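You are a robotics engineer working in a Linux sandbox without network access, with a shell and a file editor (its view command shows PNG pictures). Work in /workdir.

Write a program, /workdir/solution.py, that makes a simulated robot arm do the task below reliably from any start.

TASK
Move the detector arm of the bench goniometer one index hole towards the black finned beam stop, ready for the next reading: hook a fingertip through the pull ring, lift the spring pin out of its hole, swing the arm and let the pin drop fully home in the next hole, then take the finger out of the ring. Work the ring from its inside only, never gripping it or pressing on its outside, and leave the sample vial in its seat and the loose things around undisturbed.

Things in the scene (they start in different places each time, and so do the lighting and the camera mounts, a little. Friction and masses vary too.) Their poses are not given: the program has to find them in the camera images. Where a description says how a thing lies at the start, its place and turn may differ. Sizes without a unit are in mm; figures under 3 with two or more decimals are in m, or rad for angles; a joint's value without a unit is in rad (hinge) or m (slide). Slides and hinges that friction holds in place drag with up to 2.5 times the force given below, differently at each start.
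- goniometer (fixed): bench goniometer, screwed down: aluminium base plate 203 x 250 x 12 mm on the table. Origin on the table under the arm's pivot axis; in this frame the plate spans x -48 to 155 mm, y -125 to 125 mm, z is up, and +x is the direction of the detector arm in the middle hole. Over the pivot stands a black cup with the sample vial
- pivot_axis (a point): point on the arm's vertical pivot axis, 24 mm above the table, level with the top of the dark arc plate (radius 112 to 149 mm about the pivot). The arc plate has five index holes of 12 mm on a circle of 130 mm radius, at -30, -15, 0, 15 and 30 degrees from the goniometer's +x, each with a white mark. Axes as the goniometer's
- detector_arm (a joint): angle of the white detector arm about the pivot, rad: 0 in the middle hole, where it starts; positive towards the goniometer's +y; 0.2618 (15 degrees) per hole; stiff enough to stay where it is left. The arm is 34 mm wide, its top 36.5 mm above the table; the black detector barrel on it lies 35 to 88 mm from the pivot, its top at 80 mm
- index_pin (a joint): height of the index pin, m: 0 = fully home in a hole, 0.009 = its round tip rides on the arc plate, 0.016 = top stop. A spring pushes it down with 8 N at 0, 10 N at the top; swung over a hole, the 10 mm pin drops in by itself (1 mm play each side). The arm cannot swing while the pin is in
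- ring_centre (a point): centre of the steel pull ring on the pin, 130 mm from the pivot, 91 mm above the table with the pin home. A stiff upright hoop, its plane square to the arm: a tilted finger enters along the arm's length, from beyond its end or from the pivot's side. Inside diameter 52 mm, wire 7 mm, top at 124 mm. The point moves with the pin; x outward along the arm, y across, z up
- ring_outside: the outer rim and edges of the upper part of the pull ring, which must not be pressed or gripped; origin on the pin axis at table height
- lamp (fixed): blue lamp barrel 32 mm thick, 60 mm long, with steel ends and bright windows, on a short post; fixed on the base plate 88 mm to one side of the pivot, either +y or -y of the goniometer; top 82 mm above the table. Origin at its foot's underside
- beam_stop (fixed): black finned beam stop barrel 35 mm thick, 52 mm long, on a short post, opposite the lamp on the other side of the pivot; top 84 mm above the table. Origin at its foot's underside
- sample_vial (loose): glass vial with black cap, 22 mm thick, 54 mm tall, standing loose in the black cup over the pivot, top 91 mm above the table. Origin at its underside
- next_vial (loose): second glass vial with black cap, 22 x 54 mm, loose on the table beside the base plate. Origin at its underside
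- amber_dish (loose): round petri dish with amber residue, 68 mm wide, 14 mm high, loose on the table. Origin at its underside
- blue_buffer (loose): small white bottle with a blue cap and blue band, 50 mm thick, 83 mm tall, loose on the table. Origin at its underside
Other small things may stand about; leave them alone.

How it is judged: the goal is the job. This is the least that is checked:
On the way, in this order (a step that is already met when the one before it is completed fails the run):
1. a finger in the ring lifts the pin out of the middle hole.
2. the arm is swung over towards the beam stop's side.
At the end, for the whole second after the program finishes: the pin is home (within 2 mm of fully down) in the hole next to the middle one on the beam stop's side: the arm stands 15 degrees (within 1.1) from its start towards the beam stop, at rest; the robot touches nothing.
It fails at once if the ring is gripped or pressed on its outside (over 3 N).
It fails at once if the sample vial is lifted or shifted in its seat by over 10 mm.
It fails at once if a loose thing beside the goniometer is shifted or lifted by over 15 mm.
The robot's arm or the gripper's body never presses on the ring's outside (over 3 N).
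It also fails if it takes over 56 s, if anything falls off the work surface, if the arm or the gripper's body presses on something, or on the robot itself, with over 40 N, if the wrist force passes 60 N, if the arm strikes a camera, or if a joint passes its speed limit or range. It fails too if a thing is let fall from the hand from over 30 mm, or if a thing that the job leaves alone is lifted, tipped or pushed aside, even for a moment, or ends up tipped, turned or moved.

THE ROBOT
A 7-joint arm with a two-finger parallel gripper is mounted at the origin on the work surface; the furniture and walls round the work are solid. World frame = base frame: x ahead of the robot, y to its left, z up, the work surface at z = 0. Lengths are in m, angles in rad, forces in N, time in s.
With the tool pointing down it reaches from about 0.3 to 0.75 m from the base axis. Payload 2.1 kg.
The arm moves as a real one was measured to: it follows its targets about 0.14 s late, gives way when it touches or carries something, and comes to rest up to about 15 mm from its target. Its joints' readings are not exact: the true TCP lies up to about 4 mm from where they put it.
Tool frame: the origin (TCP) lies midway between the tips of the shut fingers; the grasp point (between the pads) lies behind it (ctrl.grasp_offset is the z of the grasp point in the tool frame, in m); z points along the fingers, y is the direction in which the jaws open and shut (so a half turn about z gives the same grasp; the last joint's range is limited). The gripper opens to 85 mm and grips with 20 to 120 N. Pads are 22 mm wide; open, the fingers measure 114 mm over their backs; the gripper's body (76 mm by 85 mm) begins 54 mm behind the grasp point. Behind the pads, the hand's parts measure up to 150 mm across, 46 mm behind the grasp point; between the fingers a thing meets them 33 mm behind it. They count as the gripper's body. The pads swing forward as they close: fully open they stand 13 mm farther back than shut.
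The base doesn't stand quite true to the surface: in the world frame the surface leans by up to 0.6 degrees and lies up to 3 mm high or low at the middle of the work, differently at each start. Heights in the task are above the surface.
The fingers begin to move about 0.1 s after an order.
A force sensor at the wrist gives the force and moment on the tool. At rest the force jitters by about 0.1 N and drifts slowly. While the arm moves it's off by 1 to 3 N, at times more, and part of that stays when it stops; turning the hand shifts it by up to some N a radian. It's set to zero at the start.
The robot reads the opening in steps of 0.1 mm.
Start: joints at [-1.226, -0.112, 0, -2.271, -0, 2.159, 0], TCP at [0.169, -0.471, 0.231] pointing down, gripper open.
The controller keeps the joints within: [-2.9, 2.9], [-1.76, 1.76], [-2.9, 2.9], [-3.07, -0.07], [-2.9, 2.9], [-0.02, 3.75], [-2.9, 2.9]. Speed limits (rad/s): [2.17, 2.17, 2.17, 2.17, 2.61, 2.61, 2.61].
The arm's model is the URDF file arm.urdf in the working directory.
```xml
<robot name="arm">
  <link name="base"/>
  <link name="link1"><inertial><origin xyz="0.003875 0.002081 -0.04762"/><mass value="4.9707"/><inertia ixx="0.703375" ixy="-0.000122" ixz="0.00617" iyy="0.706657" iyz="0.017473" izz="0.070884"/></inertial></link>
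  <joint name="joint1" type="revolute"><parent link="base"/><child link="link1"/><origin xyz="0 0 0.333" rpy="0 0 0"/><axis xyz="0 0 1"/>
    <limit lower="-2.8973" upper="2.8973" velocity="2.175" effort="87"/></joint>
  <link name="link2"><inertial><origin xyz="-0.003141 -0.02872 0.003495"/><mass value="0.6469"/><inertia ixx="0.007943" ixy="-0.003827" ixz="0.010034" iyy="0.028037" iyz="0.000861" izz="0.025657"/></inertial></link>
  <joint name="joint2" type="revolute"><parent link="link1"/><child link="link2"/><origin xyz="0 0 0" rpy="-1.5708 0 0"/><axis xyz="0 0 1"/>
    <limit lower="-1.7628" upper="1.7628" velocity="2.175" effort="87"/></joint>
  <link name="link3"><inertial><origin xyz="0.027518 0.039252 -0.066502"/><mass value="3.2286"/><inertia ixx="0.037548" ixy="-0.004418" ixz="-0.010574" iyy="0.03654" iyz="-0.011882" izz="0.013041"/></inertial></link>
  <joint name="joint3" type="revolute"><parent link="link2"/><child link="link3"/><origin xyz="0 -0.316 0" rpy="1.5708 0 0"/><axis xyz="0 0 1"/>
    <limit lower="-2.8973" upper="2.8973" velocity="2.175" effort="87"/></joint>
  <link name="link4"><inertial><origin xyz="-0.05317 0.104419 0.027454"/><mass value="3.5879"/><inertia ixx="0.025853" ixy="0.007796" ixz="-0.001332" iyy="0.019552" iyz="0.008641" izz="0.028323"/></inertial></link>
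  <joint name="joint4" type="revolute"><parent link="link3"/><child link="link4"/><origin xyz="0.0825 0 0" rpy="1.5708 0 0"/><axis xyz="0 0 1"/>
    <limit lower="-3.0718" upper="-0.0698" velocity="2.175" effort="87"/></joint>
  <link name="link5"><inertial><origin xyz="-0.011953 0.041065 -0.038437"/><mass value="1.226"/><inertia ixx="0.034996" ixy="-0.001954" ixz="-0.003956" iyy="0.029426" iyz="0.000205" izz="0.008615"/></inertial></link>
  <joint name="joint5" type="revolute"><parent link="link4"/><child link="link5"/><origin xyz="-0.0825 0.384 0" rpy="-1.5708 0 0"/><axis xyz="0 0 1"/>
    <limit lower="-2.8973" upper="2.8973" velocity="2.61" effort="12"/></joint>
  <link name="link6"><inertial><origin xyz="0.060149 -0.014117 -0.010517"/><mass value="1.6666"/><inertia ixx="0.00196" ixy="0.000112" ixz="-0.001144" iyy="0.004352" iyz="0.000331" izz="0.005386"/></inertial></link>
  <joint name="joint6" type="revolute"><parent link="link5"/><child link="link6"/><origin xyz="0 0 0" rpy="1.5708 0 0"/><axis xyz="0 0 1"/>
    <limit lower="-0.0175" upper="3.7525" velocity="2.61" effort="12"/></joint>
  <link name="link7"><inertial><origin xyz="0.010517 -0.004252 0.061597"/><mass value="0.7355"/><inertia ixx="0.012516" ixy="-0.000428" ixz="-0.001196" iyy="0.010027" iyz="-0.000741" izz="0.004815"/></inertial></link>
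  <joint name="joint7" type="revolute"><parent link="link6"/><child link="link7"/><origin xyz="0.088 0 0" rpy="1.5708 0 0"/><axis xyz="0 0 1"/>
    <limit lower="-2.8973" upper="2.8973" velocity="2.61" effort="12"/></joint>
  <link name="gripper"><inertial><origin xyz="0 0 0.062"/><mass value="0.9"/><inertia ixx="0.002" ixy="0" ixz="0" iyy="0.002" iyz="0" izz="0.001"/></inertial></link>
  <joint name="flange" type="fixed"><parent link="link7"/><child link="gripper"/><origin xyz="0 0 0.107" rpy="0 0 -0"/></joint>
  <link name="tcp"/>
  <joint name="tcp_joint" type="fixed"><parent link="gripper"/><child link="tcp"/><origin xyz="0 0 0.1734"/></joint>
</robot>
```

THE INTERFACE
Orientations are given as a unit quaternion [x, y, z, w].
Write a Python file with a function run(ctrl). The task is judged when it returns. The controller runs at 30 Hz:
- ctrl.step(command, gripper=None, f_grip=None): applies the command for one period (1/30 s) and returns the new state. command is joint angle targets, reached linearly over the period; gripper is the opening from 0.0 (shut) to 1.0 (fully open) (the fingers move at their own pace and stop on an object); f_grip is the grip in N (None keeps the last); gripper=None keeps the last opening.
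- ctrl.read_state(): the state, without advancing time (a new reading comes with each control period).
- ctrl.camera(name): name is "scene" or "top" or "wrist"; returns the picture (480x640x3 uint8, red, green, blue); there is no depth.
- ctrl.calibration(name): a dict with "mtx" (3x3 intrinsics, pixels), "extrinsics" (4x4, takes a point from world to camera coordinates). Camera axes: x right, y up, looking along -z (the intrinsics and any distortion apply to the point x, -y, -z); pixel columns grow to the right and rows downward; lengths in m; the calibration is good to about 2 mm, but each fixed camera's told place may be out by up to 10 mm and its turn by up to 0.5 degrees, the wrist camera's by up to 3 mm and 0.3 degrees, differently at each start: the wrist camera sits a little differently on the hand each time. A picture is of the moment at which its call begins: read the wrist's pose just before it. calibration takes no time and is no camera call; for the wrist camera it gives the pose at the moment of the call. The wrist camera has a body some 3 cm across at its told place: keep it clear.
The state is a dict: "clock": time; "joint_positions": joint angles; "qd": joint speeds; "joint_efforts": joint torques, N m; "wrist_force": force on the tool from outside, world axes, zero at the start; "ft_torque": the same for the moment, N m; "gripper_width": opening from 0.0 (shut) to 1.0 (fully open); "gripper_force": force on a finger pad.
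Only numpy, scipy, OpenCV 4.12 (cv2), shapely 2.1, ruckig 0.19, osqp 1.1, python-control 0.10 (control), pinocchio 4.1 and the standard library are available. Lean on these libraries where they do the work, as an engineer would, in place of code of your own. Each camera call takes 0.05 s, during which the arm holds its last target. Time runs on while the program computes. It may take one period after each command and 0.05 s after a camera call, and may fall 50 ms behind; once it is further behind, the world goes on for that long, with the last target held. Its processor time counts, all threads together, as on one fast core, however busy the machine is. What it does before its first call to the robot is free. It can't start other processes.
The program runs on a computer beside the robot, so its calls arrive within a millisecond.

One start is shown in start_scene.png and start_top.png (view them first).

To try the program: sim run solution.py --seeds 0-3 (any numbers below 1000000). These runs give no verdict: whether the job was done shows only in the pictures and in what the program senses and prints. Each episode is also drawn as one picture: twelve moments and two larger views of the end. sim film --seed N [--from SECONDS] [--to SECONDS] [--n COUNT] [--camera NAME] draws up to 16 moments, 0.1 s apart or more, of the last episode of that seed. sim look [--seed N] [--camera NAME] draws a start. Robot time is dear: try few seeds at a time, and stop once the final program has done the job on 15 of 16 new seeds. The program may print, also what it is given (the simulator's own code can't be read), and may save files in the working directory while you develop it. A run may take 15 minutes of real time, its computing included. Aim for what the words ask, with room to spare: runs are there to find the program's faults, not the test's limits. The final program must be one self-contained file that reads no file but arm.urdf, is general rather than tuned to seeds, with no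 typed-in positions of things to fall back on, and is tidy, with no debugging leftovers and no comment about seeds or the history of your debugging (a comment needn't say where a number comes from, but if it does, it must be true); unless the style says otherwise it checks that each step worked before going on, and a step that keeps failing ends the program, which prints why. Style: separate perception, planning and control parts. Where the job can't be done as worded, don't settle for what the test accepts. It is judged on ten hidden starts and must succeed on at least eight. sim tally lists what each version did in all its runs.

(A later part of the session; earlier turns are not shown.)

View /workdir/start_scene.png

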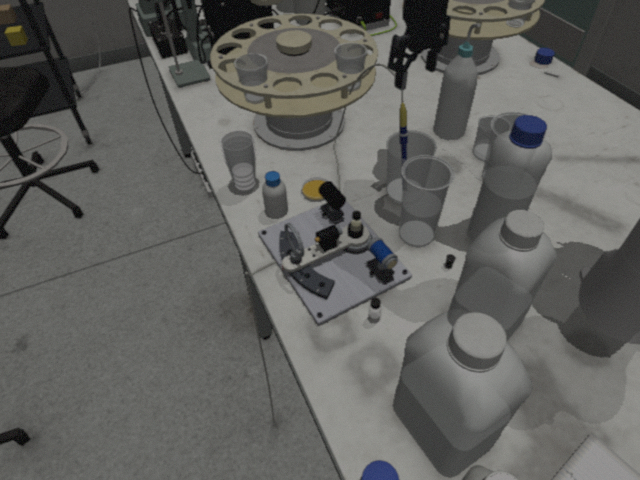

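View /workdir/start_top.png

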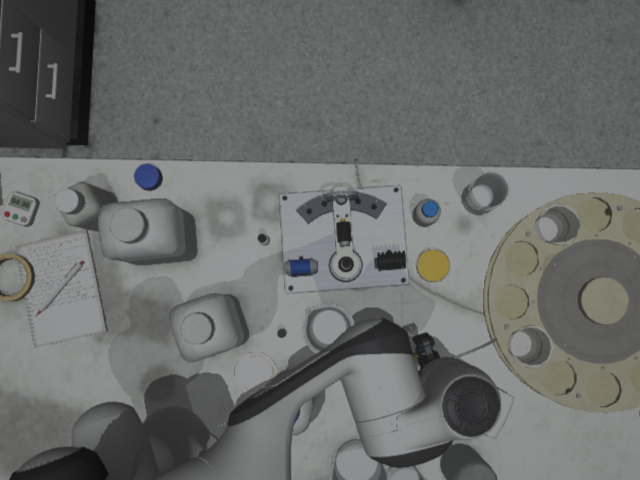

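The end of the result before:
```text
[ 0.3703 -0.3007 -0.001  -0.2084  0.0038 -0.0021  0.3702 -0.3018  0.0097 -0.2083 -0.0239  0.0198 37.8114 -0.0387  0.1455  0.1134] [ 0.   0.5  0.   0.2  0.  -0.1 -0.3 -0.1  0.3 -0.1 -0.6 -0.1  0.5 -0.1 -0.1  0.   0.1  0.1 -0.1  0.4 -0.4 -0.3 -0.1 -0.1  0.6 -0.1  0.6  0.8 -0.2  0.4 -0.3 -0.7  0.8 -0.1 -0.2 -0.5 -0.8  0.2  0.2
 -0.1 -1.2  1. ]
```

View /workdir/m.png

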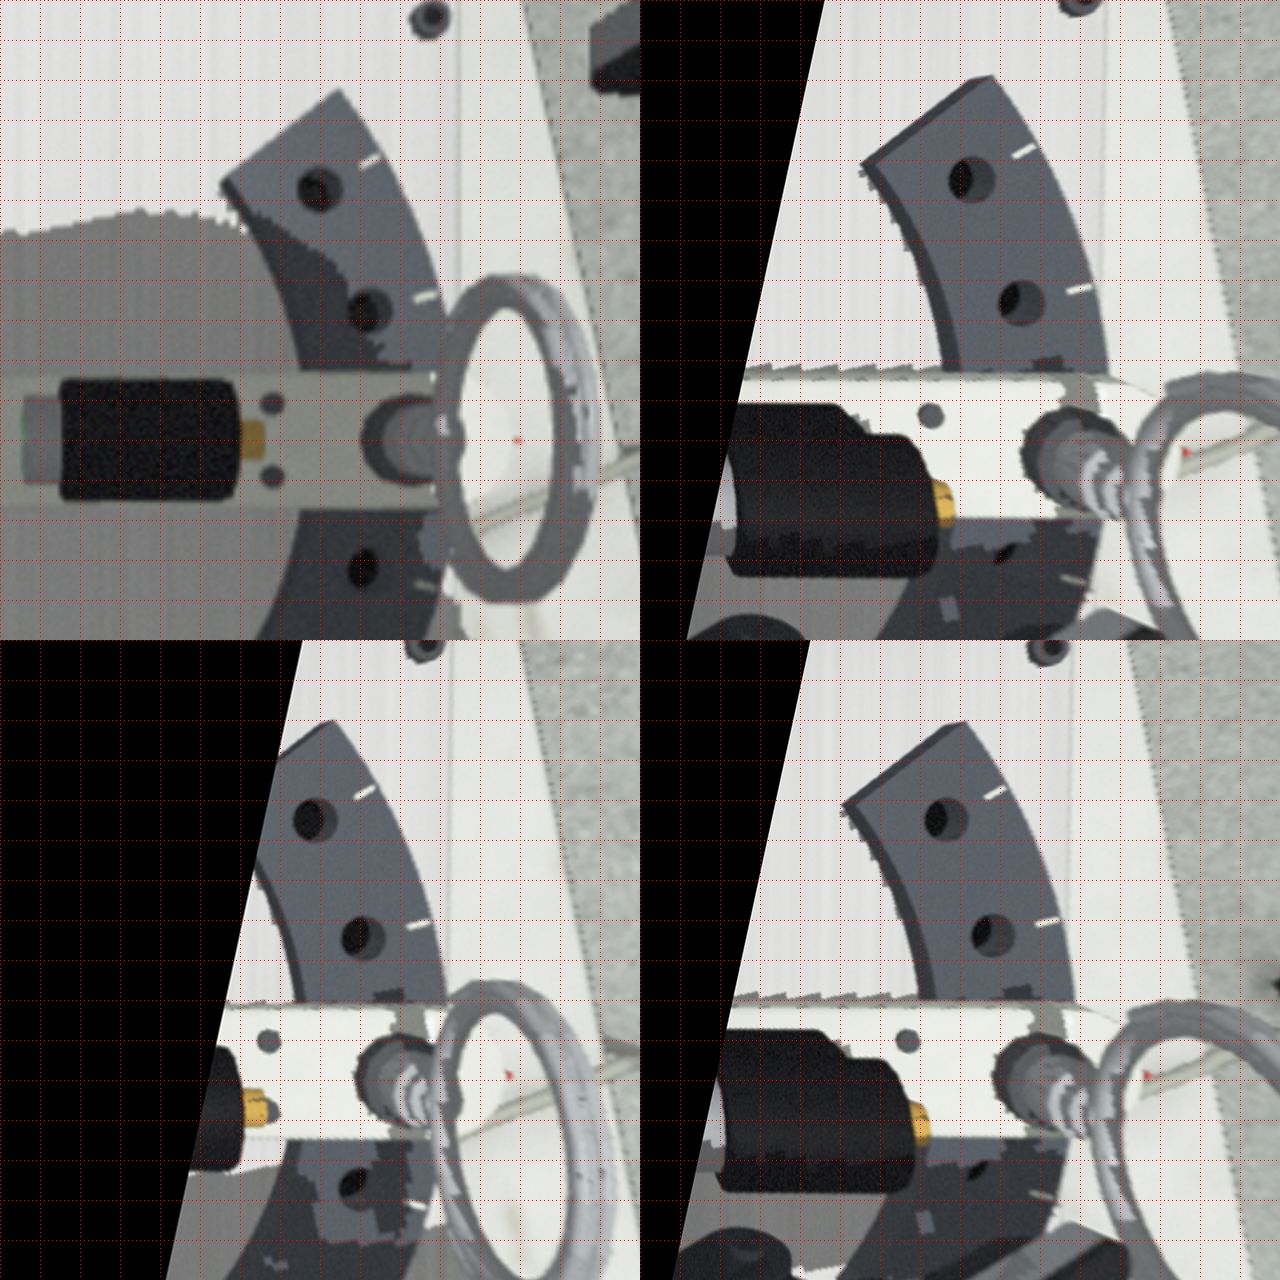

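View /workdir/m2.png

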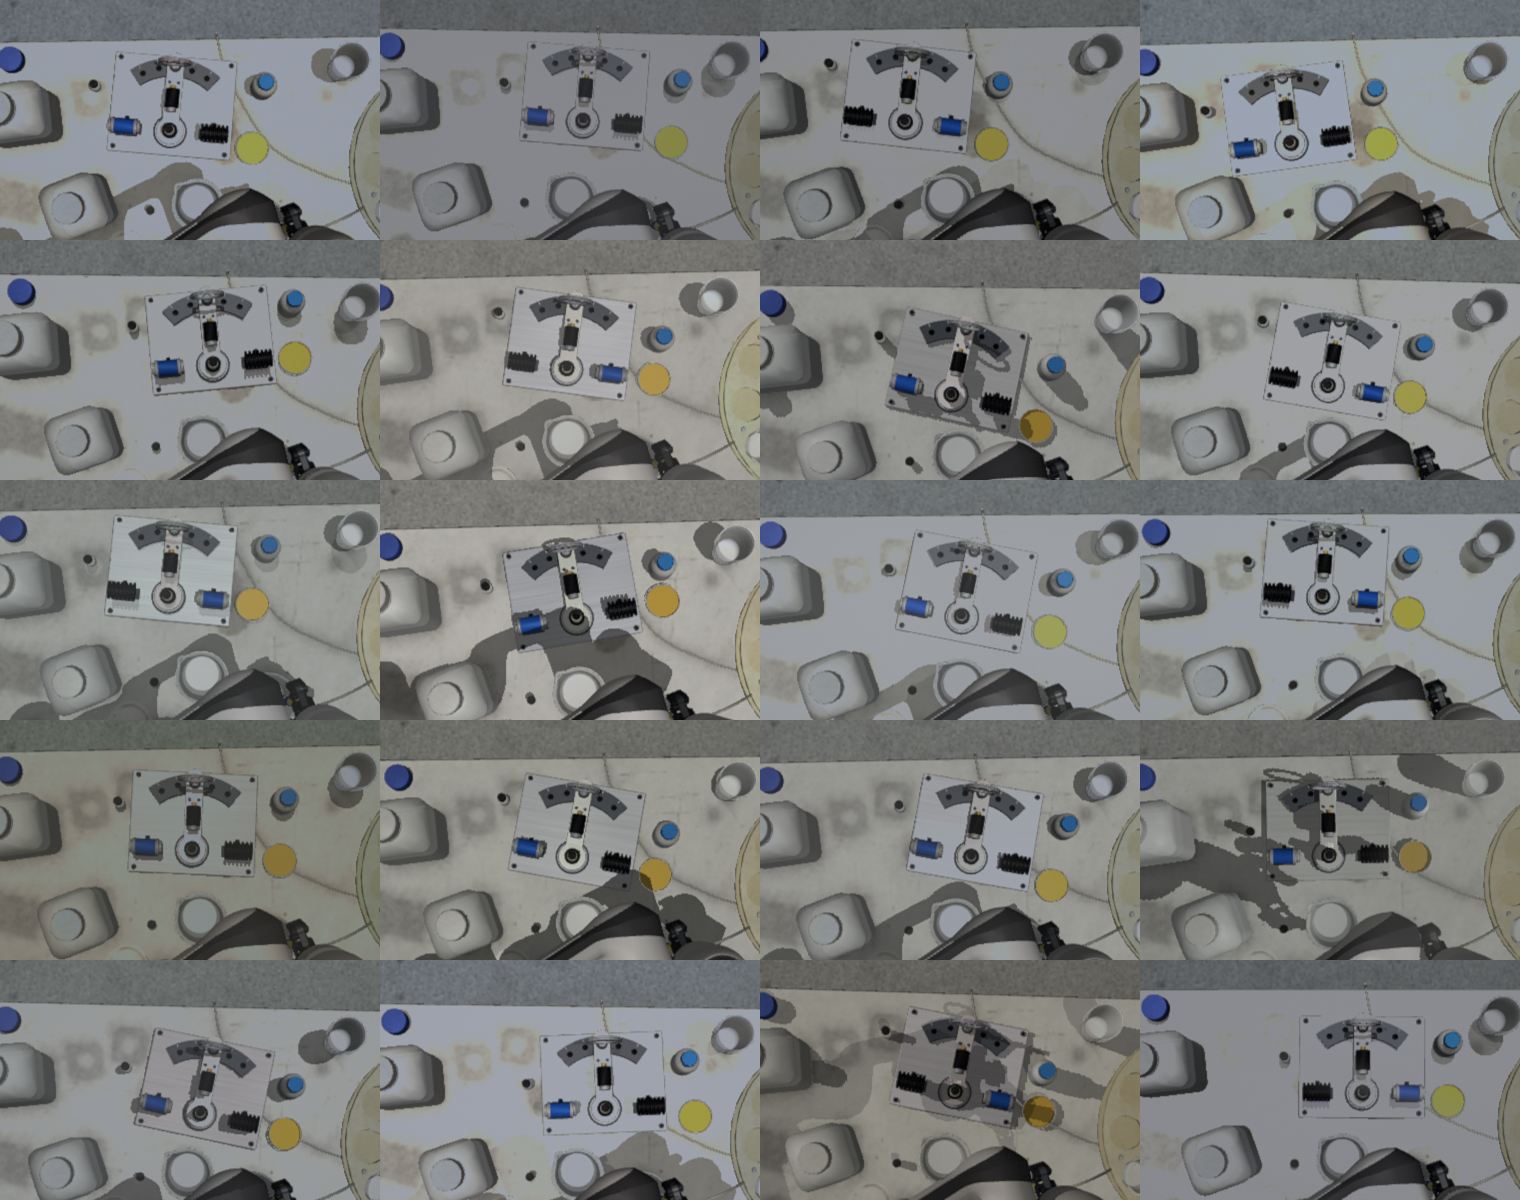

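```bash
cd /workdir; sed -i '/^for dl/,$d' id.py; cat >> id.py <<'E'
R=E-np.array([pin.rnea(m,d,q,v,a).copy() for q,v,a in zip(Q,V,A)])
for j in range(7):
    k=abs(V[:,j])>.015;X=np.c_[np.sign(V[k,j]),V[k,j],A[k,j],np.ones(k.sum())];w=np.linalg.lstsq(X,R[k,j],rcond=None)[0];print(j,k.sum(),w,np.std(R[k,j]-X@w).round(3))
print(V[-15:].std(0),Q[-10:].std(0)*1e3)
E
python id.py
cat > solution.py <<'E'
"""Index the goniometer's detector arm one hole towards the beam stop.

The open hand is tilted with its jaws one above the other. The lower fingertip
enters the pull ring from the pivot's side, lifts it with the pad, carries it
round the pivot and sets the pin down in the next hole.
"""
import itertools
from dataclasses import dataclass

import cv2
import numpy as np
import pinocchio
from scipy.ndimage import map_coordinates
from scipy.optimize import least_squares

cv2.setNumThreads(1)

PERIOD = 1 / 30
UP = np.array([0.0, 0.0, 1.0])

# The goniometer, in its own frame (m, rad).
HOLE_STEP = np.radians(15)
PIN_CIRCLE = 0.130
PLATE_TOP, ARC_TOP, ARM_BOTTOM, ARM_TOP = 0.012, 0.024, 0.0265, 0.0365
ARC_INNER, ARC_OUTER, ARC_END = 0.112, 0.149, np.radians(38)
ARM_HALF_WIDTH = 0.017
BARREL_HEIGHT, BARREL_RADIUS = 0.066, 0.014
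LAMP_OFFSET = 0.088
RING_HEIGHT, RING_RADIUS, WIRE_RADIUS = 0.091, 0.0295, 0.0035


class StepFailed(Exception):
    """A step of the job did not work; the message says why."""


def unit(v):
    return v / np.linalg.norm(v, axis=-1, keepdims=True)


def turn(angle):
    return pinocchio.rpy.rpyToMatrix(0.0, 0.0, float(angle))


def radial(angle):
    return np.stack([np.cos(angle), np.sin(angle), np.zeros_like(angle)], axis=-1)


# ---------------------------------------------------------------- perception

# An estimate of the goniometer is a vector with these entries.
X, Y, Z, ROLL, PITCH, YAW, ARM, PIN = range(8)


def to_world(estimate, points):
    return points @ pinocchio.rpy.rpyToMatrix(estimate[ROLL:ARM]).T + estimate[:3]


class View:
    """A picture with its calibration."""

    def __init__(self, ctrl, name):
        calibration = ctrl.calibration(name)
        self.intrinsics = np.array(calibration["mtx"])
        self.extrinsics = np.array(calibration["extrinsics"])
        self.eye = np.linalg.inv(self.extrinsics)[:3, 3]
        self.rgb = np.asarray(ctrl.camera(name), np.float32)

    def project(self, points):
        local = points @ self.extrinsics[:3, :3].T + self.extrinsics[:3, 3]
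        rays = (local * [1, -1, -1]) @ self.intrinsics.T
        return rays[..., :2] / rays[..., 2:]


def sample(image, pixels):
    return map_coordinates(image, [pixels[..., 1], pixels[..., 0]], order=1, mode="nearest")


def plan_template(x, y):
    """Rough brightness of the goniometer from above, at plate coordinates x, y."""
    radius, side = np.hypot(x, y), np.abs(y)
    shade = np.ones(x.shape, np.float32)
    shade[(radius > ARC_INNER) & (radius < ARC_OUTER)
          & (np.arctan2(side, x) < ARC_END) & (side > ARM_HALF_WIDTH)] = 0.4
    shade[(x > 0.045) & (x < 0.088) & (side < BARREL_RADIUS)] = 0.0
    shade[(np.abs(x) < 0.017) & (np.abs(side - LAMP_OFFSET) < 0.024)] = 0.0
    shade[radius < 0.016] = 0.1
    return shade


def locate_roughly(view):
    """Find the goniometer in the top view by template matching on a map of the bench."""
    cell, reach, map_height = 0.004, 0.8, 0.05

    def band_pass(image):
        return cv2.GaussianBlur(image, None, 0.8) - cv2.GaussianBlur(image, None, 6)

    rows, columns = view.rgb.shape[:2]
    x, y = np.mgrid[0:reach:cell, -reach:reach:cell]
    pixels = view.project(np.dstack([x, y, np.full_like(x, map_height)]))
    seen = np.all((pixels >= 0) & (pixels < [columns, rows]), axis=2).any(axis=0)
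    shade = cv2.GaussianBlur(np.log(view.rgb.min(axis=2) + 30), None, 0.8)
    bench = band_pass(sample(shade, pixels[:, seen]))
    cells = np.dstack([x, y])[:, seen]

    half, middle = 34, 0.05
    dx, dy = np.mgrid[-half:half + 1, -half:half + 1] * cell
    best, estimate = -1.0, np.zeros(8)
    for yaw in np.radians(np.arange(-90, 91, 3)):
        cos, sin = np.cos(yaw), np.sin(yaw)
        template = band_pass(plan_template(middle + cos * dx + sin * dy, cos * dy - sin * dx))
        scores = cv2.matchTemplate(bench, template, cv2.TM_CCOEFF_NORMED)
        _, score, _, (column, row) = cv2.minMaxLoc(scores)
        if score > best:
            best = score
            estimate[:2] = cells[row + half, column + half] - middle * np.array([cos, sin])
            estimate[YAW] = yaw
    if best < 0.35:
        raise StepFailed(f"no goniometer in the top view (best match {best:.2f})")
    return estimate


def beam_stop_side(view, estimate):
    """+1 or -1: the side of the pivot with the black barrel, opposite the blue one."""
    patch = np.array(list(itertools.product(
        np.linspace(-0.01, 0.01, 7), np.linspace(-0.012, 0.012, 7), [BARREL_HEIGHT + 0.01])))
    red, blue = view.rgb[..., 0], view.rgb[..., 2]
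    blueness = (blue - red) / (blue + red + 30)
    minus, plus = (
        np.median(sample(blueness, view.project(to_world(estimate, patch + [0, y, 0]))))
        for y in (-LAMP_OFFSET, LAMP_OFFSET))
    if abs(minus - plus) < 0.1:
        raise StepFailed("cannot tell the lamp from the beam stop")
    return 1 if minus > plus else -1


class Outline:
    """Points on the goniometer's visible edges, with image normals from dark to bright."""

    BASE, SWINGING, RING = range(3)
    FINGERTIP_ROW = 292  # the hand fills the wrist picture below this row

    def __init__(self, view, estimate):
        self.view = view
        base_eye = (view.eye - estimate[:3]) @ turn(estimate[YAW])
        arm_eye = base_eye @ turn(estimate[ARM])
        groups = [self._base_edges(base_eye, estimate[ARM]), self._arm_edges(arm_eye),
                  self._ring_edges(arm_eye - estimate[PIN] * UP)]
        self.part = np.repeat([self.BASE, self.SWINGING, self.RING], [len(g) for g in groups])
        self.points, tangents, brightwards = np.concatenate(groups).transpose(1, 0, 2)

        pixels = self.pixels(estimate)
        normals = unit(self.pixels(estimate, 1e-4 * tangents) - pixels)[:, ::-1] * [1, -1]
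        across = self.pixels(estimate, 1e-4 * brightwards) - pixels
        normals *= np.sign(np.sum(normals * across, axis=1, keepdims=True))
        seen = np.all((pixels > 6) & (pixels < [view.rgb.shape[1] - 6, self.FINGERTIP_ROW]), axis=1)
        self.points, self.part, self.normals = self.points[seen], self.part[seen], normals[seen]

    def pixels(self, estimate, offsets=0.0):
        points = self.points + offsets
        points[self.part == self.RING, 2] += estimate[PIN]
        moving = self.part != self.BASE
        points[moving] = points[moving] @ turn(estimate[ARM]).T
        return self.view.project(to_world(estimate, points))

    def jacobian(self, estimate):
        """Pixel motion per unit of each entry of the estimate: (entries, points, 2)."""
        moved = np.array([self.pixels(estimate + step) for step in 1e-5 * np.eye(len(estimate))])
        return (moved - self.pixels(estimate)) / 1e-5

    @staticmethod
    def _edges(points, tangents, brightwards):
        return np.stack(np.broadcast_arrays(points, tangents, brightwards), axis=1)

    @classmethod
    def _dark_disc(cls, centre, radius, degrees=range(0, 360, 30)):
        out = radial(np.radians(degrees))
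        return cls._edges(centre + radius * out, np.cross(UP, out), out)

    @classmethod
    def _wall(cls, eye, plan, out, bottom, top, polarity=1):
        """A slab's silhouette: the foot of a wall that faces the eye, else its top."""
        height = np.where(np.sum((eye - plan) * out, axis=1) > 0, bottom, top)
        return cls._edges(plan + np.outer(height, UP), np.cross(UP, out), polarity * out)

    @classmethod
    def _dark_tube(cls, eye, axis, tangents, radius):
        out = unit(np.cross(tangents, eye - axis))
        return np.concatenate([cls._edges(axis + s * radius * out, tangents, s * out)
                               for s in (-1, 1)])

    @classmethod
    def _base_edges(cls, eye, arm_angle):
        """The arc plate, its holes and the corner screws, less what the arm hides."""
        out = radial(np.linspace(-0.97, 0.97, 44) * ARC_END)
        edges = [cls._wall(eye, ARC_OUTER * out, out, PLATE_TOP, ARC_TOP),
                 cls._wall(eye, ARC_INNER * out[::2], -out[::2], PLATE_TOP, ARC_TOP)]
        for s in (-1, 1):
            end = np.outer(np.linspace(ARC_INNER, ARC_OUTER, 12)[1:-1], radial(s * ARC_END))
            edges.append(cls._wall(eye, end, radial(s * (ARC_END + np.pi / 2)), PLATE_TOP, ARC_TOP))
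            edges += [cls._dark_disc([x, s * 0.114, 0.014], 0.005) for x in (-0.038, 0.145)]
        edges += [cls._dark_disc(PIN_CIRCLE * radial(k * HOLE_STEP) + ARC_TOP * UP, 0.006)
                  for k in range(-2, 3)]
        edges = np.concatenate(edges)
        points = edges[:, 0]
        at_arm_top = points + (eye - points) * (ARM_TOP - points[:, 2:]) / (eye[2] - points[:, 2:])
        return edges[np.abs(at_arm_top @ turn(arm_angle)[:, 1]) > ARM_HALF_WIDTH + 0.005]

    @classmethod
    def _arm_edges(cls, eye):
        """The detector barrel, the pin's collar, and the arm's sides and screws."""
        along, across = np.eye(3)[:2]
        axis = np.outer(np.linspace(0.05, 0.083, 10), along) + BARREL_HEIGHT * UP
        edges = [cls._dark_tube(eye, axis, along, BARREL_RADIUS),
                 cls._dark_disc([PIN_CIRCLE, 0, ARM_TOP], 0.011, range(105, 240, 12))]
        for s in (-1, 1):
            side = np.outer(np.linspace(0.112, 0.138, 10), along) + s * ARM_HALF_WIDTH * across
            edges.append(cls._wall(eye, side, s * across, ARM_BOTTOM, ARM_TOP, polarity=-1))
            edges.append(cls._dark_disc([0.098, s * 0.009, ARM_TOP], 0.003))
        return np.concatenate(edges)

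    @classmethod
    def _ring_edges(cls, eye):
        spokes = radial(np.radians(np.arange(-160, 161, 8)))[:, ::-1]
        axis = [PIN_CIRCLE, 0, RING_HEIGHT] + RING_RADIUS * spokes
        return cls._dark_tube(eye, axis, np.cross([1, 0, 0], spokes), WIRE_RADIUS)


class OutlineFit:
    """Fits the goniometer's outline to the edges in a wrist picture."""

    def __init__(self, view):
        self.view = view
        self.shade = np.log(view.rgb.mean(axis=2) + 20)

    def _gradient(self, blur):
        smooth = cv2.GaussianBlur(self.shade, None, blur)
        return np.dstack([cv2.Sobel(smooth, -1, 1, 0), cv2.Sobel(smooth, -1, 0, 1)]) / 8

    def search(self, estimate, grid):
        """The best estimate on a grid {entry: (half range, count)} about the given one."""
        outline = Outline(self.view, estimate)
        field = self._gradient(1.5)
        field /= np.linalg.norm(field, axis=2, keepdims=True) + 0.03
        steps = np.zeros((np.prod([count for _, count in grid.values()]), len(estimate)))
        steps[:, list(grid)] = list(itertools.product(
            *(np.linspace(-span, span, count) for span, count in grid.values())))
        pixels = outline.pixels(estimate) + np.tensordot(steps, outline.jacobian(estimate), 1)
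        found = cv2.remap(field, pixels.astype(np.float32), None, cv2.INTER_LINEAR)
        return estimate + steps[np.argmax(found.reshape(len(steps), -1) @ outline.normals.ravel())]

    def refine(self, start, spread):
        """Robust Gauss-Newton fit, with a prior of the given spread about the start.

        Returns the estimate and the share of matched points in the worst matched part.
        """
        gradient = self._gradient(0.7)
        offsets = np.arange(-4, 4.01, 0.25)
        estimate = start.copy()
        for tolerance in (3.0, 2.0, 1.5, 1.0, 0.7, 0.7):
            outline = Outline(self.view, estimate)
            normals = outline.normals
            if len(np.unique(outline.part)) < 3:
                return estimate, 0.0
            probes = outline.pixels(estimate)[:, None] + offsets[:, None] * normals[:, None]
            slopes = np.einsum("pkc,pc->pk", cv2.remap(
                gradient, probes.astype(np.float32), None, cv2.INTER_CUBIC), normals)
            slopes *= np.exp(-0.5 * (offsets / (3 * tolerance)) ** 2)
            misses, is_edge = offsets[slopes.argmax(axis=1)], slopes.max(axis=1) > 0.02
            weights = is_edge / (1 + (misses / tolerance) ** 2) ** 2
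            design = np.einsum("epc,pc->pe", outline.jacobian(estimate), normals) * spread
            estimate += spread * np.linalg.solve(
                design.T * weights @ design + np.eye(len(spread)),
                design.T * weights @ misses + (start - estimate) / spread)
        matched = is_edge & (np.abs(misses) <= 1.25)
        return estimate, min(matched[outline.part == part].mean() for part in range(3))


# What is unknown in each kind of look: the grid to search, and the spread of the prior.
FIND_BASE = ({X: (0.03, 31), Y: (0.03, 31), YAW: (0.06, 5)},
             np.array([0.005, 0.005, 0.005, 0.004, 0.004, 0.03, 0.003, 1e-5]))
FIND_RING = ({X: (0.012, 15), Y: (0.012, 15), Z: (0.012, 13)},
             np.array([0.003, 0.003, 0.003, 0.003, 0.003, 0.003, 0.003, 1e-5]))
READ_JOINTS = ({ARM: (0.08, 33), PIN: (0.014, 29)},
               np.array([0.001, 0.001, 0.0005, 0.001, 0.001, 0.001, 0.03, 0.005]))


def measure(view, expected, unknowns):
    """The goniometer as a wrist view shows it, or None if its outline does not fit."""
    grid, spread = unknowns
    fit = OutlineFit(view)
    estimate, support = fit.refine(fit.search(expected, grid), spread)
    return estimate if support > 0.3 else None


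# ------------------------------------------------------------------ planning

FINGER_SLOPE = np.radians(33)                # below the horizontal
HOOK_POINT = np.array([0, 0.0425, -0.030])   # tool frame: on the open lower pad's face
ENTRY_HEIGHT = RING_HEIGHT + 0.012           # of the hook point, free inside the ring
STANDOFF = 0.045                             # back along the fingers, clear of the ring
HOVER_RISE = 0.06
TRAVEL_HEIGHT, SURVEY_HEIGHT = 0.34, 0.21
HOOK_POSTURE = np.array([-1.0, 0.2, 0.3, -2.3, 1.9, 2.6, -0.9])  # forearm above the hand


def survey_pose(estimate, height):
    """Hand pointing down, with the wrist camera over the goniometer."""
    return pinocchio.SE3(turn(estimate[YAW]) @ np.diag([1.0, -1.0, -1.0]),
                         to_world(estimate, np.array([0.11, 0, height])))


def hook_pose(estimate, angle, height, back):
    """Tool pose with the hook point over the pin circle, drawn back along the fingers."""
    along = np.array([np.cos(FINGER_SLOPE), 0, -np.sin(FINGER_SLOPE)])
    across = np.array([0.0, -1.0, 0.0])
    axes = turn(estimate[YAW] + angle) @ np.column_stack([across, np.cross(along, across), along])
    point = to_world(estimate, PIN_CIRCLE * radial(angle) + height * UP)
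    return pinocchio.SE3(axes, point - axes @ HOOK_POINT - back * axes[:, 2])


def minimum_jerk(duration):
    s = np.linspace(0, 1, int(np.ceil(duration / PERIOD)) + 1)
    return s ** 3 * (10 - 15 * s + 6 * s ** 2)


class Planner:
    """Kinematics, and joint paths with one row for each control period."""

    LIMIT_MARGIN = 0.12
    MEAN_JOINT_SPEED = 0.75

    def __init__(self):
        self.model = pinocchio.buildModelFromUrdf("arm.urdf")
        self.data = self.model.createData()
        self.lower = self.model.lowerPositionLimit + self.LIMIT_MARGIN
        self.upper = self.model.upperPositionLimit - self.LIMIT_MARGIN

    def tool_pose(self, q):
        pinocchio.framesForwardKinematics(self.model, self.data, q)
        return self.data.oMf[self.model.getFrameId("tcp")].copy()

    def jacobian(self, q, frame):
        return pinocchio.computeFrameJacobian(
            self.model, self.data, q, self.model.getFrameId(frame), pinocchio.LOCAL)

    def _error(self, q, pose):
        return pinocchio.log6(self.tool_pose(q).actInv(pose)).vector

    def posture(self, pose, preferred):
        """Joint angles that reach the pose, near the preferred ones."""
        q = least_squares(lambda q: np.r_[300 * self._error(q, pose), q - preferred],
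                          preferred, bounds=(self.lower, self.upper)).x
        if np.linalg.norm(self._error(q, pose)) > 0.002:
            raise StepFailed("the ring is out of reach")
        return q

    def joint_path(self, start, goal):
        duration = max(1.0, np.abs(goal - start).max() / self.MEAN_JOINT_SPEED)
        return start + np.outer(minimum_jerk(duration), goal - start)

    def pose_path(self, q, poses):
        """Follow the poses by weighted least-norm steps; joints near a limit move less."""
        path = []
        for pose in poses:
            for _ in range(3):
                freedom = np.clip(np.minimum(q - self.lower, self.upper - q) / 0.4, 0.01, 1)
                step = np.linalg.pinv(self.jacobian(q, "tcp") * freedom) @ self._error(q, pose)
                q = np.clip(q + freedom * step, self.lower, self.upper)
            too_fast = bool(path) and np.abs(q - path[-1]).max() > 1.7 * PERIOD
            if too_fast or np.linalg.norm(self._error(q, pose)) > 0.001:
                raise StepFailed("the arm cannot follow the planned path")
            path.append(q)
        return np.array(path)

    def straight_path(self, q, goal, duration):
        start = self.tool_pose(q)
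        twist = pinocchio.log3(start.rotation.T @ goal.rotation)
        shift = goal.translation - start.translation
        return self.pose_path(q, [
            pinocchio.SE3(start.rotation @ pinocchio.exp3(s * twist), start.translation + s * shift)
            for s in minimum_jerk(duration)])


# ------------------------------------------------------------------- control

class Servo:
    """Outer position loop that makes up for the soft arm's lag and joint friction."""

    # The arm's own spring, damper and friction, identified from its joint torques.
    JOINT_STIFFNESS = np.diag([40.0, 30, 50, 25, 35, 25, 10])
    JOINT_DAMPING = np.diag([5.0, 6, 6, 5, 3, 2, 1])
    FLANGE_STIFFNESS = np.repeat([400.0, 15.0], 3)
    FLANGE_DAMPING = np.repeat([37.0, 2.0], 3)
    FRICTION = np.array([0.4, 1.0, 0.35, 0.8, 0.8, 0.2, 0.4])

    KP, KI, KD = 1.5, 6.0, 0.06

    def __init__(self, ctrl, planner):
        self.ctrl, self.planner = ctrl, planner
        self.state = ctrl.read_state()
        self.reference = self.joints
        self.integral = np.zeros(7)
        self.forces = [np.array(self.state["wrist_force"])]
        self.force_zero = np.zeros(3)

    @property
    def joints(self):
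        return np.array(self.state["joint_positions"])

    @property
    def force(self):
        return np.mean(self.forces[-2:], axis=0) - self.force_zero

    def tare(self):
        self.force_zero = np.mean(self.forces[-6:], axis=0)

    def hook_point(self):
        return self.planner.tool_pose(self.joints).act(HOOK_POINT)

    def hook_error(self):
        return self.planner.tool_pose(self.reference).act(HOOK_POINT) - self.hook_point()

    def _step(self, reference):
        speed = (reference - self.reference) / PERIOD
        error = self.reference - self.joints
        self.integral = np.clip(self.integral + self.KI * PERIOD * error, -0.15, 0.15)
        jacobian = self.planner.jacobian(self.joints, "gripper")
        stiffness = self.JOINT_STIFFNESS + jacobian.T * self.FLANGE_STIFFNESS @ jacobian
        damping = self.JOINT_DAMPING + jacobian.T * self.FLANGE_DAMPING @ jacobian
        torque = damping @ speed + 0.8 * self.FRICTION * np.tanh((speed + 4 * error) / 0.015)
        command = (reference + np.linalg.solve(stiffness, torque) + self.integral
                   + self.KP * error + self.KD * (speed - self.state["qd"]))
        self.state = self.ctrl.step(
            np.clip(command, self.planner.lower - 0.08, self.planner.upper + 0.08), gripper=1.0)
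        self.reference = reference
        self.forces.append(np.array(self.state["wrist_force"]))

    def follow(self, path, force_limit):
        """Track the path; stop and return False if the tool meets more than the force limit."""
        for reference in path:
            self._step(reference)
            if np.linalg.norm(self.force) > force_limit:
                return False
        return True

    def settle(self, force_limit, tolerance=0.0007, timeout=0.8):
        """Hold the reference until the hand rests on it; False if the force limit is passed."""
        calm = 0
        for _ in range(round(timeout / PERIOD)):
            if not self.follow([self.reference], force_limit):
                return False
            resting = np.abs(self.state["qd"]).max() < 0.02
            calm = calm + 1 if resting and np.linalg.norm(self.hook_error()) < tolerance else 0
            if calm == 3:
                break
        return True


# ----------------------------------------------------------------------- job

TRANSIT_FORCE, ENTRY_FORCE, TOUCH_FORCE, CARRY_FORCE = 15.0, 3.0, 4.0, 28.0
CARRY_LIFT, LIFT_TOLERANCE = 0.0125, 0.0017  # between riding on the arc plate and the top stop
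AIM_TOLERANCE = np.radians(0.35)
HOME_ANGLE_TOLERANCE, HOME_PIN_TOLERANCE = np.radians(1.0), 0.002
TRIES = 3
LAST_RETRY_CLOCK = 36.0


@dataclass
class Hook:
    """Where the hook point is sent, in the terms of hook_pose."""
    angle: float = 0.0
    height: float = ENTRY_HEIGHT + HOVER_RISE
    back: float = STANDOFF


class Job:
    """The steps of the task, each with its check."""

    def __init__(self, ctrl):
        self.ctrl = ctrl
        self.planner = Planner()
        self.servo = Servo(ctrl, self.planner)
        self.goniometer = None  # the estimate that motions are planned from
        self.goal_angle = None
        self.hook = {"angle": 0.0, "height": ENTRY_HEIGHT + HOVER_RISE, "back": STANDOFF}
        self.arm_angle = self.pin_height = 0.0  # as last seen

    def look(self, expected, unknowns):
        for _ in range(TRIES):
            estimate = measure(View(self.ctrl, "wrist"), expected, unknowns)
            if estimate is not None:
                return estimate
            self.servo.settle(CARRY_FORCE)
        raise StepFailed("the wrist camera does not show the goniometer as expected")

    def read_joints(self, expected_angle, expected_pin):
        expected = self.goniometer.copy()
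        expected[[ARM, PIN]] = expected_angle, expected_pin
        self.arm_angle, self.pin_height = self.look(expected, READ_JOINTS)[[ARM, PIN]]

    def transit(self, path):
        if not self.servo.follow(path, TRANSIT_FORCE):
            raise StepFailed("the hand met something on its way to the goniometer")

    def move_hook(self, duration, force_limit, **goal):
        """Move the hook point; False if the force limit stopped it, where it then stays."""
        start, goal = self.hook, {**self.hook, **goal}
        places = [{key: start[key] + s * (goal[key] - start[key]) for key in start}
                  for s in minimum_jerk(duration)]
        path = self.planner.pose_path(
            self.servo.reference, [hook_pose(self.goniometer, **place) for place in places])
        for place, q in zip(places, path):
            self.hook = place
            if not self.servo.follow([q], force_limit):
                return False
        return self.servo.settle(force_limit)

    def survey(self):
        """Find the goniometer and its beam stop, from the top camera and then from close by."""
        rough = locate_roughly(View(self.ctrl, "top"))
        raised = self.planner.tool_pose(self.servo.reference)
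        raised.translation[2] = TRAVEL_HEIGHT
        for pose, duration in ((raised, 1.0), (survey_pose(rough, TRAVEL_HEIGHT), 2.2),
                               (survey_pose(rough, SURVEY_HEIGHT), 1.1)):
            self.transit(self.planner.straight_path(self.servo.reference, pose, duration))
        self.servo.settle(TRANSIT_FORCE)
        self.goniometer = self.look(rough, FIND_BASE)
        self.goal_angle = HOLE_STEP * beam_stop_side(View(self.ctrl, "wrist"), self.goniometer)

    def approach(self):
        """Tilt the hand and find the ring anew, as the arm's errors change with its posture."""
        hover = self.planner.posture(hook_pose(self.goniometer, **self.hook), HOOK_POSTURE)
        self.transit(self.planner.joint_path(self.servo.reference, hover))
        if not self.move_hook(1.2, TRANSIT_FORCE, height=ENTRY_HEIGHT + 0.008):
            raise StepFailed("the hand met something in front of the ring")
        self.goniometer = self.look(self.goniometer, FIND_RING)
        self.arm_angle = self.goniometer[ARM]
        self.transit(self.planner.straight_path(
            self.servo.reference, hook_pose(self.goniometer, **self.hook), 0.6))

    def enter_ring(self):
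        aligned = self.move_hook(0.6, TRANSIT_FORCE, angle=self.arm_angle,
                                 height=ENTRY_HEIGHT + self.pin_height)
        self.servo.tare()
        if not (aligned and self.move_hook(1.8, ENTRY_FORCE, back=0.0)):
            self.move_hook(1.0, TRANSIT_FORCE, back=STANDOFF)
            raise StepFailed("the fingertip met something on its way into the ring")

    def lift_pin(self):
        """Feel for the top of the ring's inside, then raise it until the pin is seen to be out."""
        if self.move_hook(2.2, TOUCH_FORCE, height=self.hook["height"] + 0.026):
            raise StepFailed("the finger did not find the ring")
        touch = (self.servo.hook_point()
                 - to_world(self.goniometer, PIN_CIRCLE * radial(self.hook["angle"])))[2]
        height, duration = touch + CARRY_LIFT - self.pin_height, 1.3
        for _ in range(TRIES):
            if not self.move_hook(duration, CARRY_FORCE, height=height):
                raise StepFailed("the pin is stuck")
            self.read_joints(self.arm_angle, CARRY_LIFT)
            if abs(self.pin_height - CARRY_LIFT) < LIFT_TOLERANCE:
                return
            height, duration = height + np.clip(CARRY_LIFT - self.pin_height, -0.004, 0.004), 0.5
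        raise StepFailed(f"the pin stays at {1000 * self.pin_height:.1f} mm")

    def swing_arm(self):
        """Carry the ring round the pivot until the pin is seen over the goal hole."""
        for _ in range(TRIES + 1):
            swing = self.goal_angle - self.arm_angle
            if not self.move_hook(0.5 + 8 * abs(swing), CARRY_FORCE,
                                  angle=self.hook["angle"] + swing):
                raise StepFailed("the detector arm is stuck")
            self.read_joints(self.goal_angle, self.pin_height)
            if abs(self.arm_angle - self.goal_angle) < AIM_TOLERANCE:
                return
        raise StepFailed(f"the detector arm stays at {np.degrees(self.arm_angle):.1f} degrees")

    def release_ring(self):
        """Let the pin down, centre the finger in the ring where it now is, and draw it out."""
        self.move_hook(2.0, 1.5 * CARRY_FORCE, height=ENTRY_HEIGHT + 0.003)
        self.read_joints(self.hook["angle"], 0.0)
        centred = self.move_hook(0.4, TRANSIT_FORCE, angle=self.arm_angle,
                                 height=ENTRY_HEIGHT + self.pin_height)
        if not (centred and self.move_hook(1.5, 1.5 * TOUCH_FORCE, back=STANDOFF)):
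            raise StepFailed("the finger is caught in the ring")

    def index_arm(self):
        self.enter_ring()
        try:
            self.lift_pin()
            self.swing_arm()
        finally:
            self.release_ring()
        self.read_joints(self.arm_angle, self.pin_height)
        if (abs(self.arm_angle - self.goal_angle) > HOME_ANGLE_TOLERANCE
                or self.pin_height > HOME_PIN_TOLERANCE):
            raise StepFailed("the pin is not home in the next hole")

    def perform(self):
        self.survey()
        self.approach()
        for tries_left in reversed(range(TRIES)):
            try:
                self.index_arm()
                break
            except StepFailed as failure:
                in_ring = self.hook["back"] < STANDOFF - 0.001
                if in_ring or not tries_left or self.servo.state["clock"] > LAST_RETRY_CLOCK:
                    raise
                print(f"Trying again: {failure}")
        if not self.move_hook(1.0, TRANSIT_FORCE, height=ENTRY_HEIGHT + HOVER_RISE):
            raise StepFailed("the hand met something on its way up from the ring")


def run(ctrl):
    job = Job(ctrl)
    try:
        job.perform()
    except StepFailed as failure:
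        print(f"Stopped: {failure}")
    else:
        print(f"Done: detector arm at {np.degrees(job.arm_angle):.1f} degrees, "
              f"pin at {1000 * job.pin_height:.1f} mm")
E
python - <<'E'
import re
s=open('/workdir/solution.py').read()
s=re.sub(r'@dataclass\nclass Hook:.*?STANDOFF\n\n\n','',s,flags=re.S).replace('from dataclasses import dataclass\n','')
open('/workdir/solution.py','w').write(s)
E
cat > tv.py <<'E'
from solution import *
import pickle,time
np.set_printoptions(precision=4,suppress=True,linewidth=200)
class F:
    def __init__(s,c,i): s.calibration=lambda n:c; s.camera=lambda n:i
def draw(v,e,k=2):
    I=cv2.resize(v.rgb[...,::-1].astype('u1'),None,fx=k,fy=k,interpolation=cv2.INTER_CUBIC);o=Outline(v,e)
    for p,a in zip(o.pixels(e),o.part): cv2.circle(I,tuple(int(x) for x in np.round((p+.5)*k-.5)),1,[(0,0,255),(0,255,0),(255,0,255)][a],-1)
    return I
if __name__=='__main__':
    L,P=pickle.load(open('d/p1.pkl','rb'));V=lambda i,n='wrist':View(F(*P[i][n][1:]),n)
    t=time.process_time();e=locate_roughly(V(0,'top'));print(e,time.process_time()-t);out=[]
    for i,u in[(2,FIND_BASE),(4,FIND_RING),(3,READ_JOINTS),(4,READ_JOINTS)]:
        t=time.process_time();f=OutlineFit(V(i));e,s=f.refine(f.search(e,u[0]),u[1]);print(e,s,time.process_time()-t);I=draw(V(i),e);out.append(I[:700,280:980] if i==2 else I[:700,:700])
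    cv2.imwrite('m.png',np.vstack([np.hstack(out[:2]),np.hstack(out[2:])]));out=[]
    mm=cv2.minMaxLoc;S=[];cv2.minMaxLoc=lambda a:(S.append(mm(a)[1]),mm(a))[1]
    for l in open('looks.txt'):
        S.clear();v=View(F(P[0]['top'][1],cv2.imread(l.split()[1])[...,::-1]),'');e=locate_roughly(v);print(e[[0,1,5]],round(max(S),2));out.append(draw(v,e,1)[130:370,130:510])
    cv2.imwrite('m2.png',np.vstack([np.hstack(out[i:i+4]) for i in range(0,20,4)]))
E
OMP_NUM_THREADS=1 python tv.py
```

View /workdir/m.png

View /workdir/m2.png

```text
0 70 [ 0.212 -0.883  0.307  0.212] 0.052
1 205 [ 1.369  0.42   0.25  -0.872] 0.14
2 129 [ 0.55  -1.166  0.096 -0.3  ] 0.06
3 217 [ 1.011 -0.272  0.108  0.65 ] 0.107
4 192 [ 0.852 -0.046  0.044  0.001] 0.021
5 179 [ 0.402 -0.134  0.071  0.   ] 0.08
6 171 [ 0.401 -0.066  0.033 -0.   ] 0.03
[0.001 0.001 0.001 0.002 0.001 0.001 0.001] [0.004 0.004 0.004 0.006 0.004 0.004 0.005]
[ 0.3751 -0.3056  0.      0.      0.     -0.2094  0.      0.    ] 0.08007974000000007
[ 0.3706 -0.3009  0.001   0.0013  0.0038 -0.2082 -0.0003  0.    ] 0.8985507246376812 0.10631548999999996
[ 0.3728 -0.3019  0.0022  0.0009  0.0038 -0.2094 -0.002  -0.    ] 0.8 0.037341190000000024
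[ 0.3723 -0.3015  0.002   0.0008  0.0039 -0.2096  0.0001  0.0006] 0.8947368421052632 0.030522759999999982
[ 0.3728 -0.3018  0.0022  0.0007  0.004  -0.2096 -0.003  -0.0002] 0.7843137254901961 0.029863770000000067
[ 0.3903 -0.2348 -0.1047] 0.84
[ 0.4063 -0.3028 -0.1047] 0.85
[ 0.4063 -0.1908 -0.1047] 0.88
[ 0.3626 -0.2038  0.1571] 0.86
[ 0.3983 -0.3212  0.1047] 0.84
[ 0.3906 -0.2682 -0.1571] 0.82
[ 0.3391 -0.2816 -0.2094] 0.82
[ 0.3586 -0.2762 -0.1571] 0.83
[ 0.4183 -0.2348 -0.1047] 0.85
[ 0.3746 -0.2878  0.1571] 0.79
[ 0.3791 -0.2976 -0.2094] 0.87
[ 0.4141 -0.2654 -0.0524] 0.85
[ 0.3901 -0.2814 -0.0524] 0.89
[ 0.3791 -0.2816 -0.2094] 0.83
[ 0.3746 -0.3202 -0.1571] 0.82
[ 0.378 -0.272  0.   ] 0.75
[ 0.3431 -0.2936 -0.2094] 0.8
[ 0.3541 -0.3466  0.0524] 0.86
[ 0.3871 -0.2856 -0.2094] 0.78
[ 0.382 -0.34   0.   ] 0.86
```

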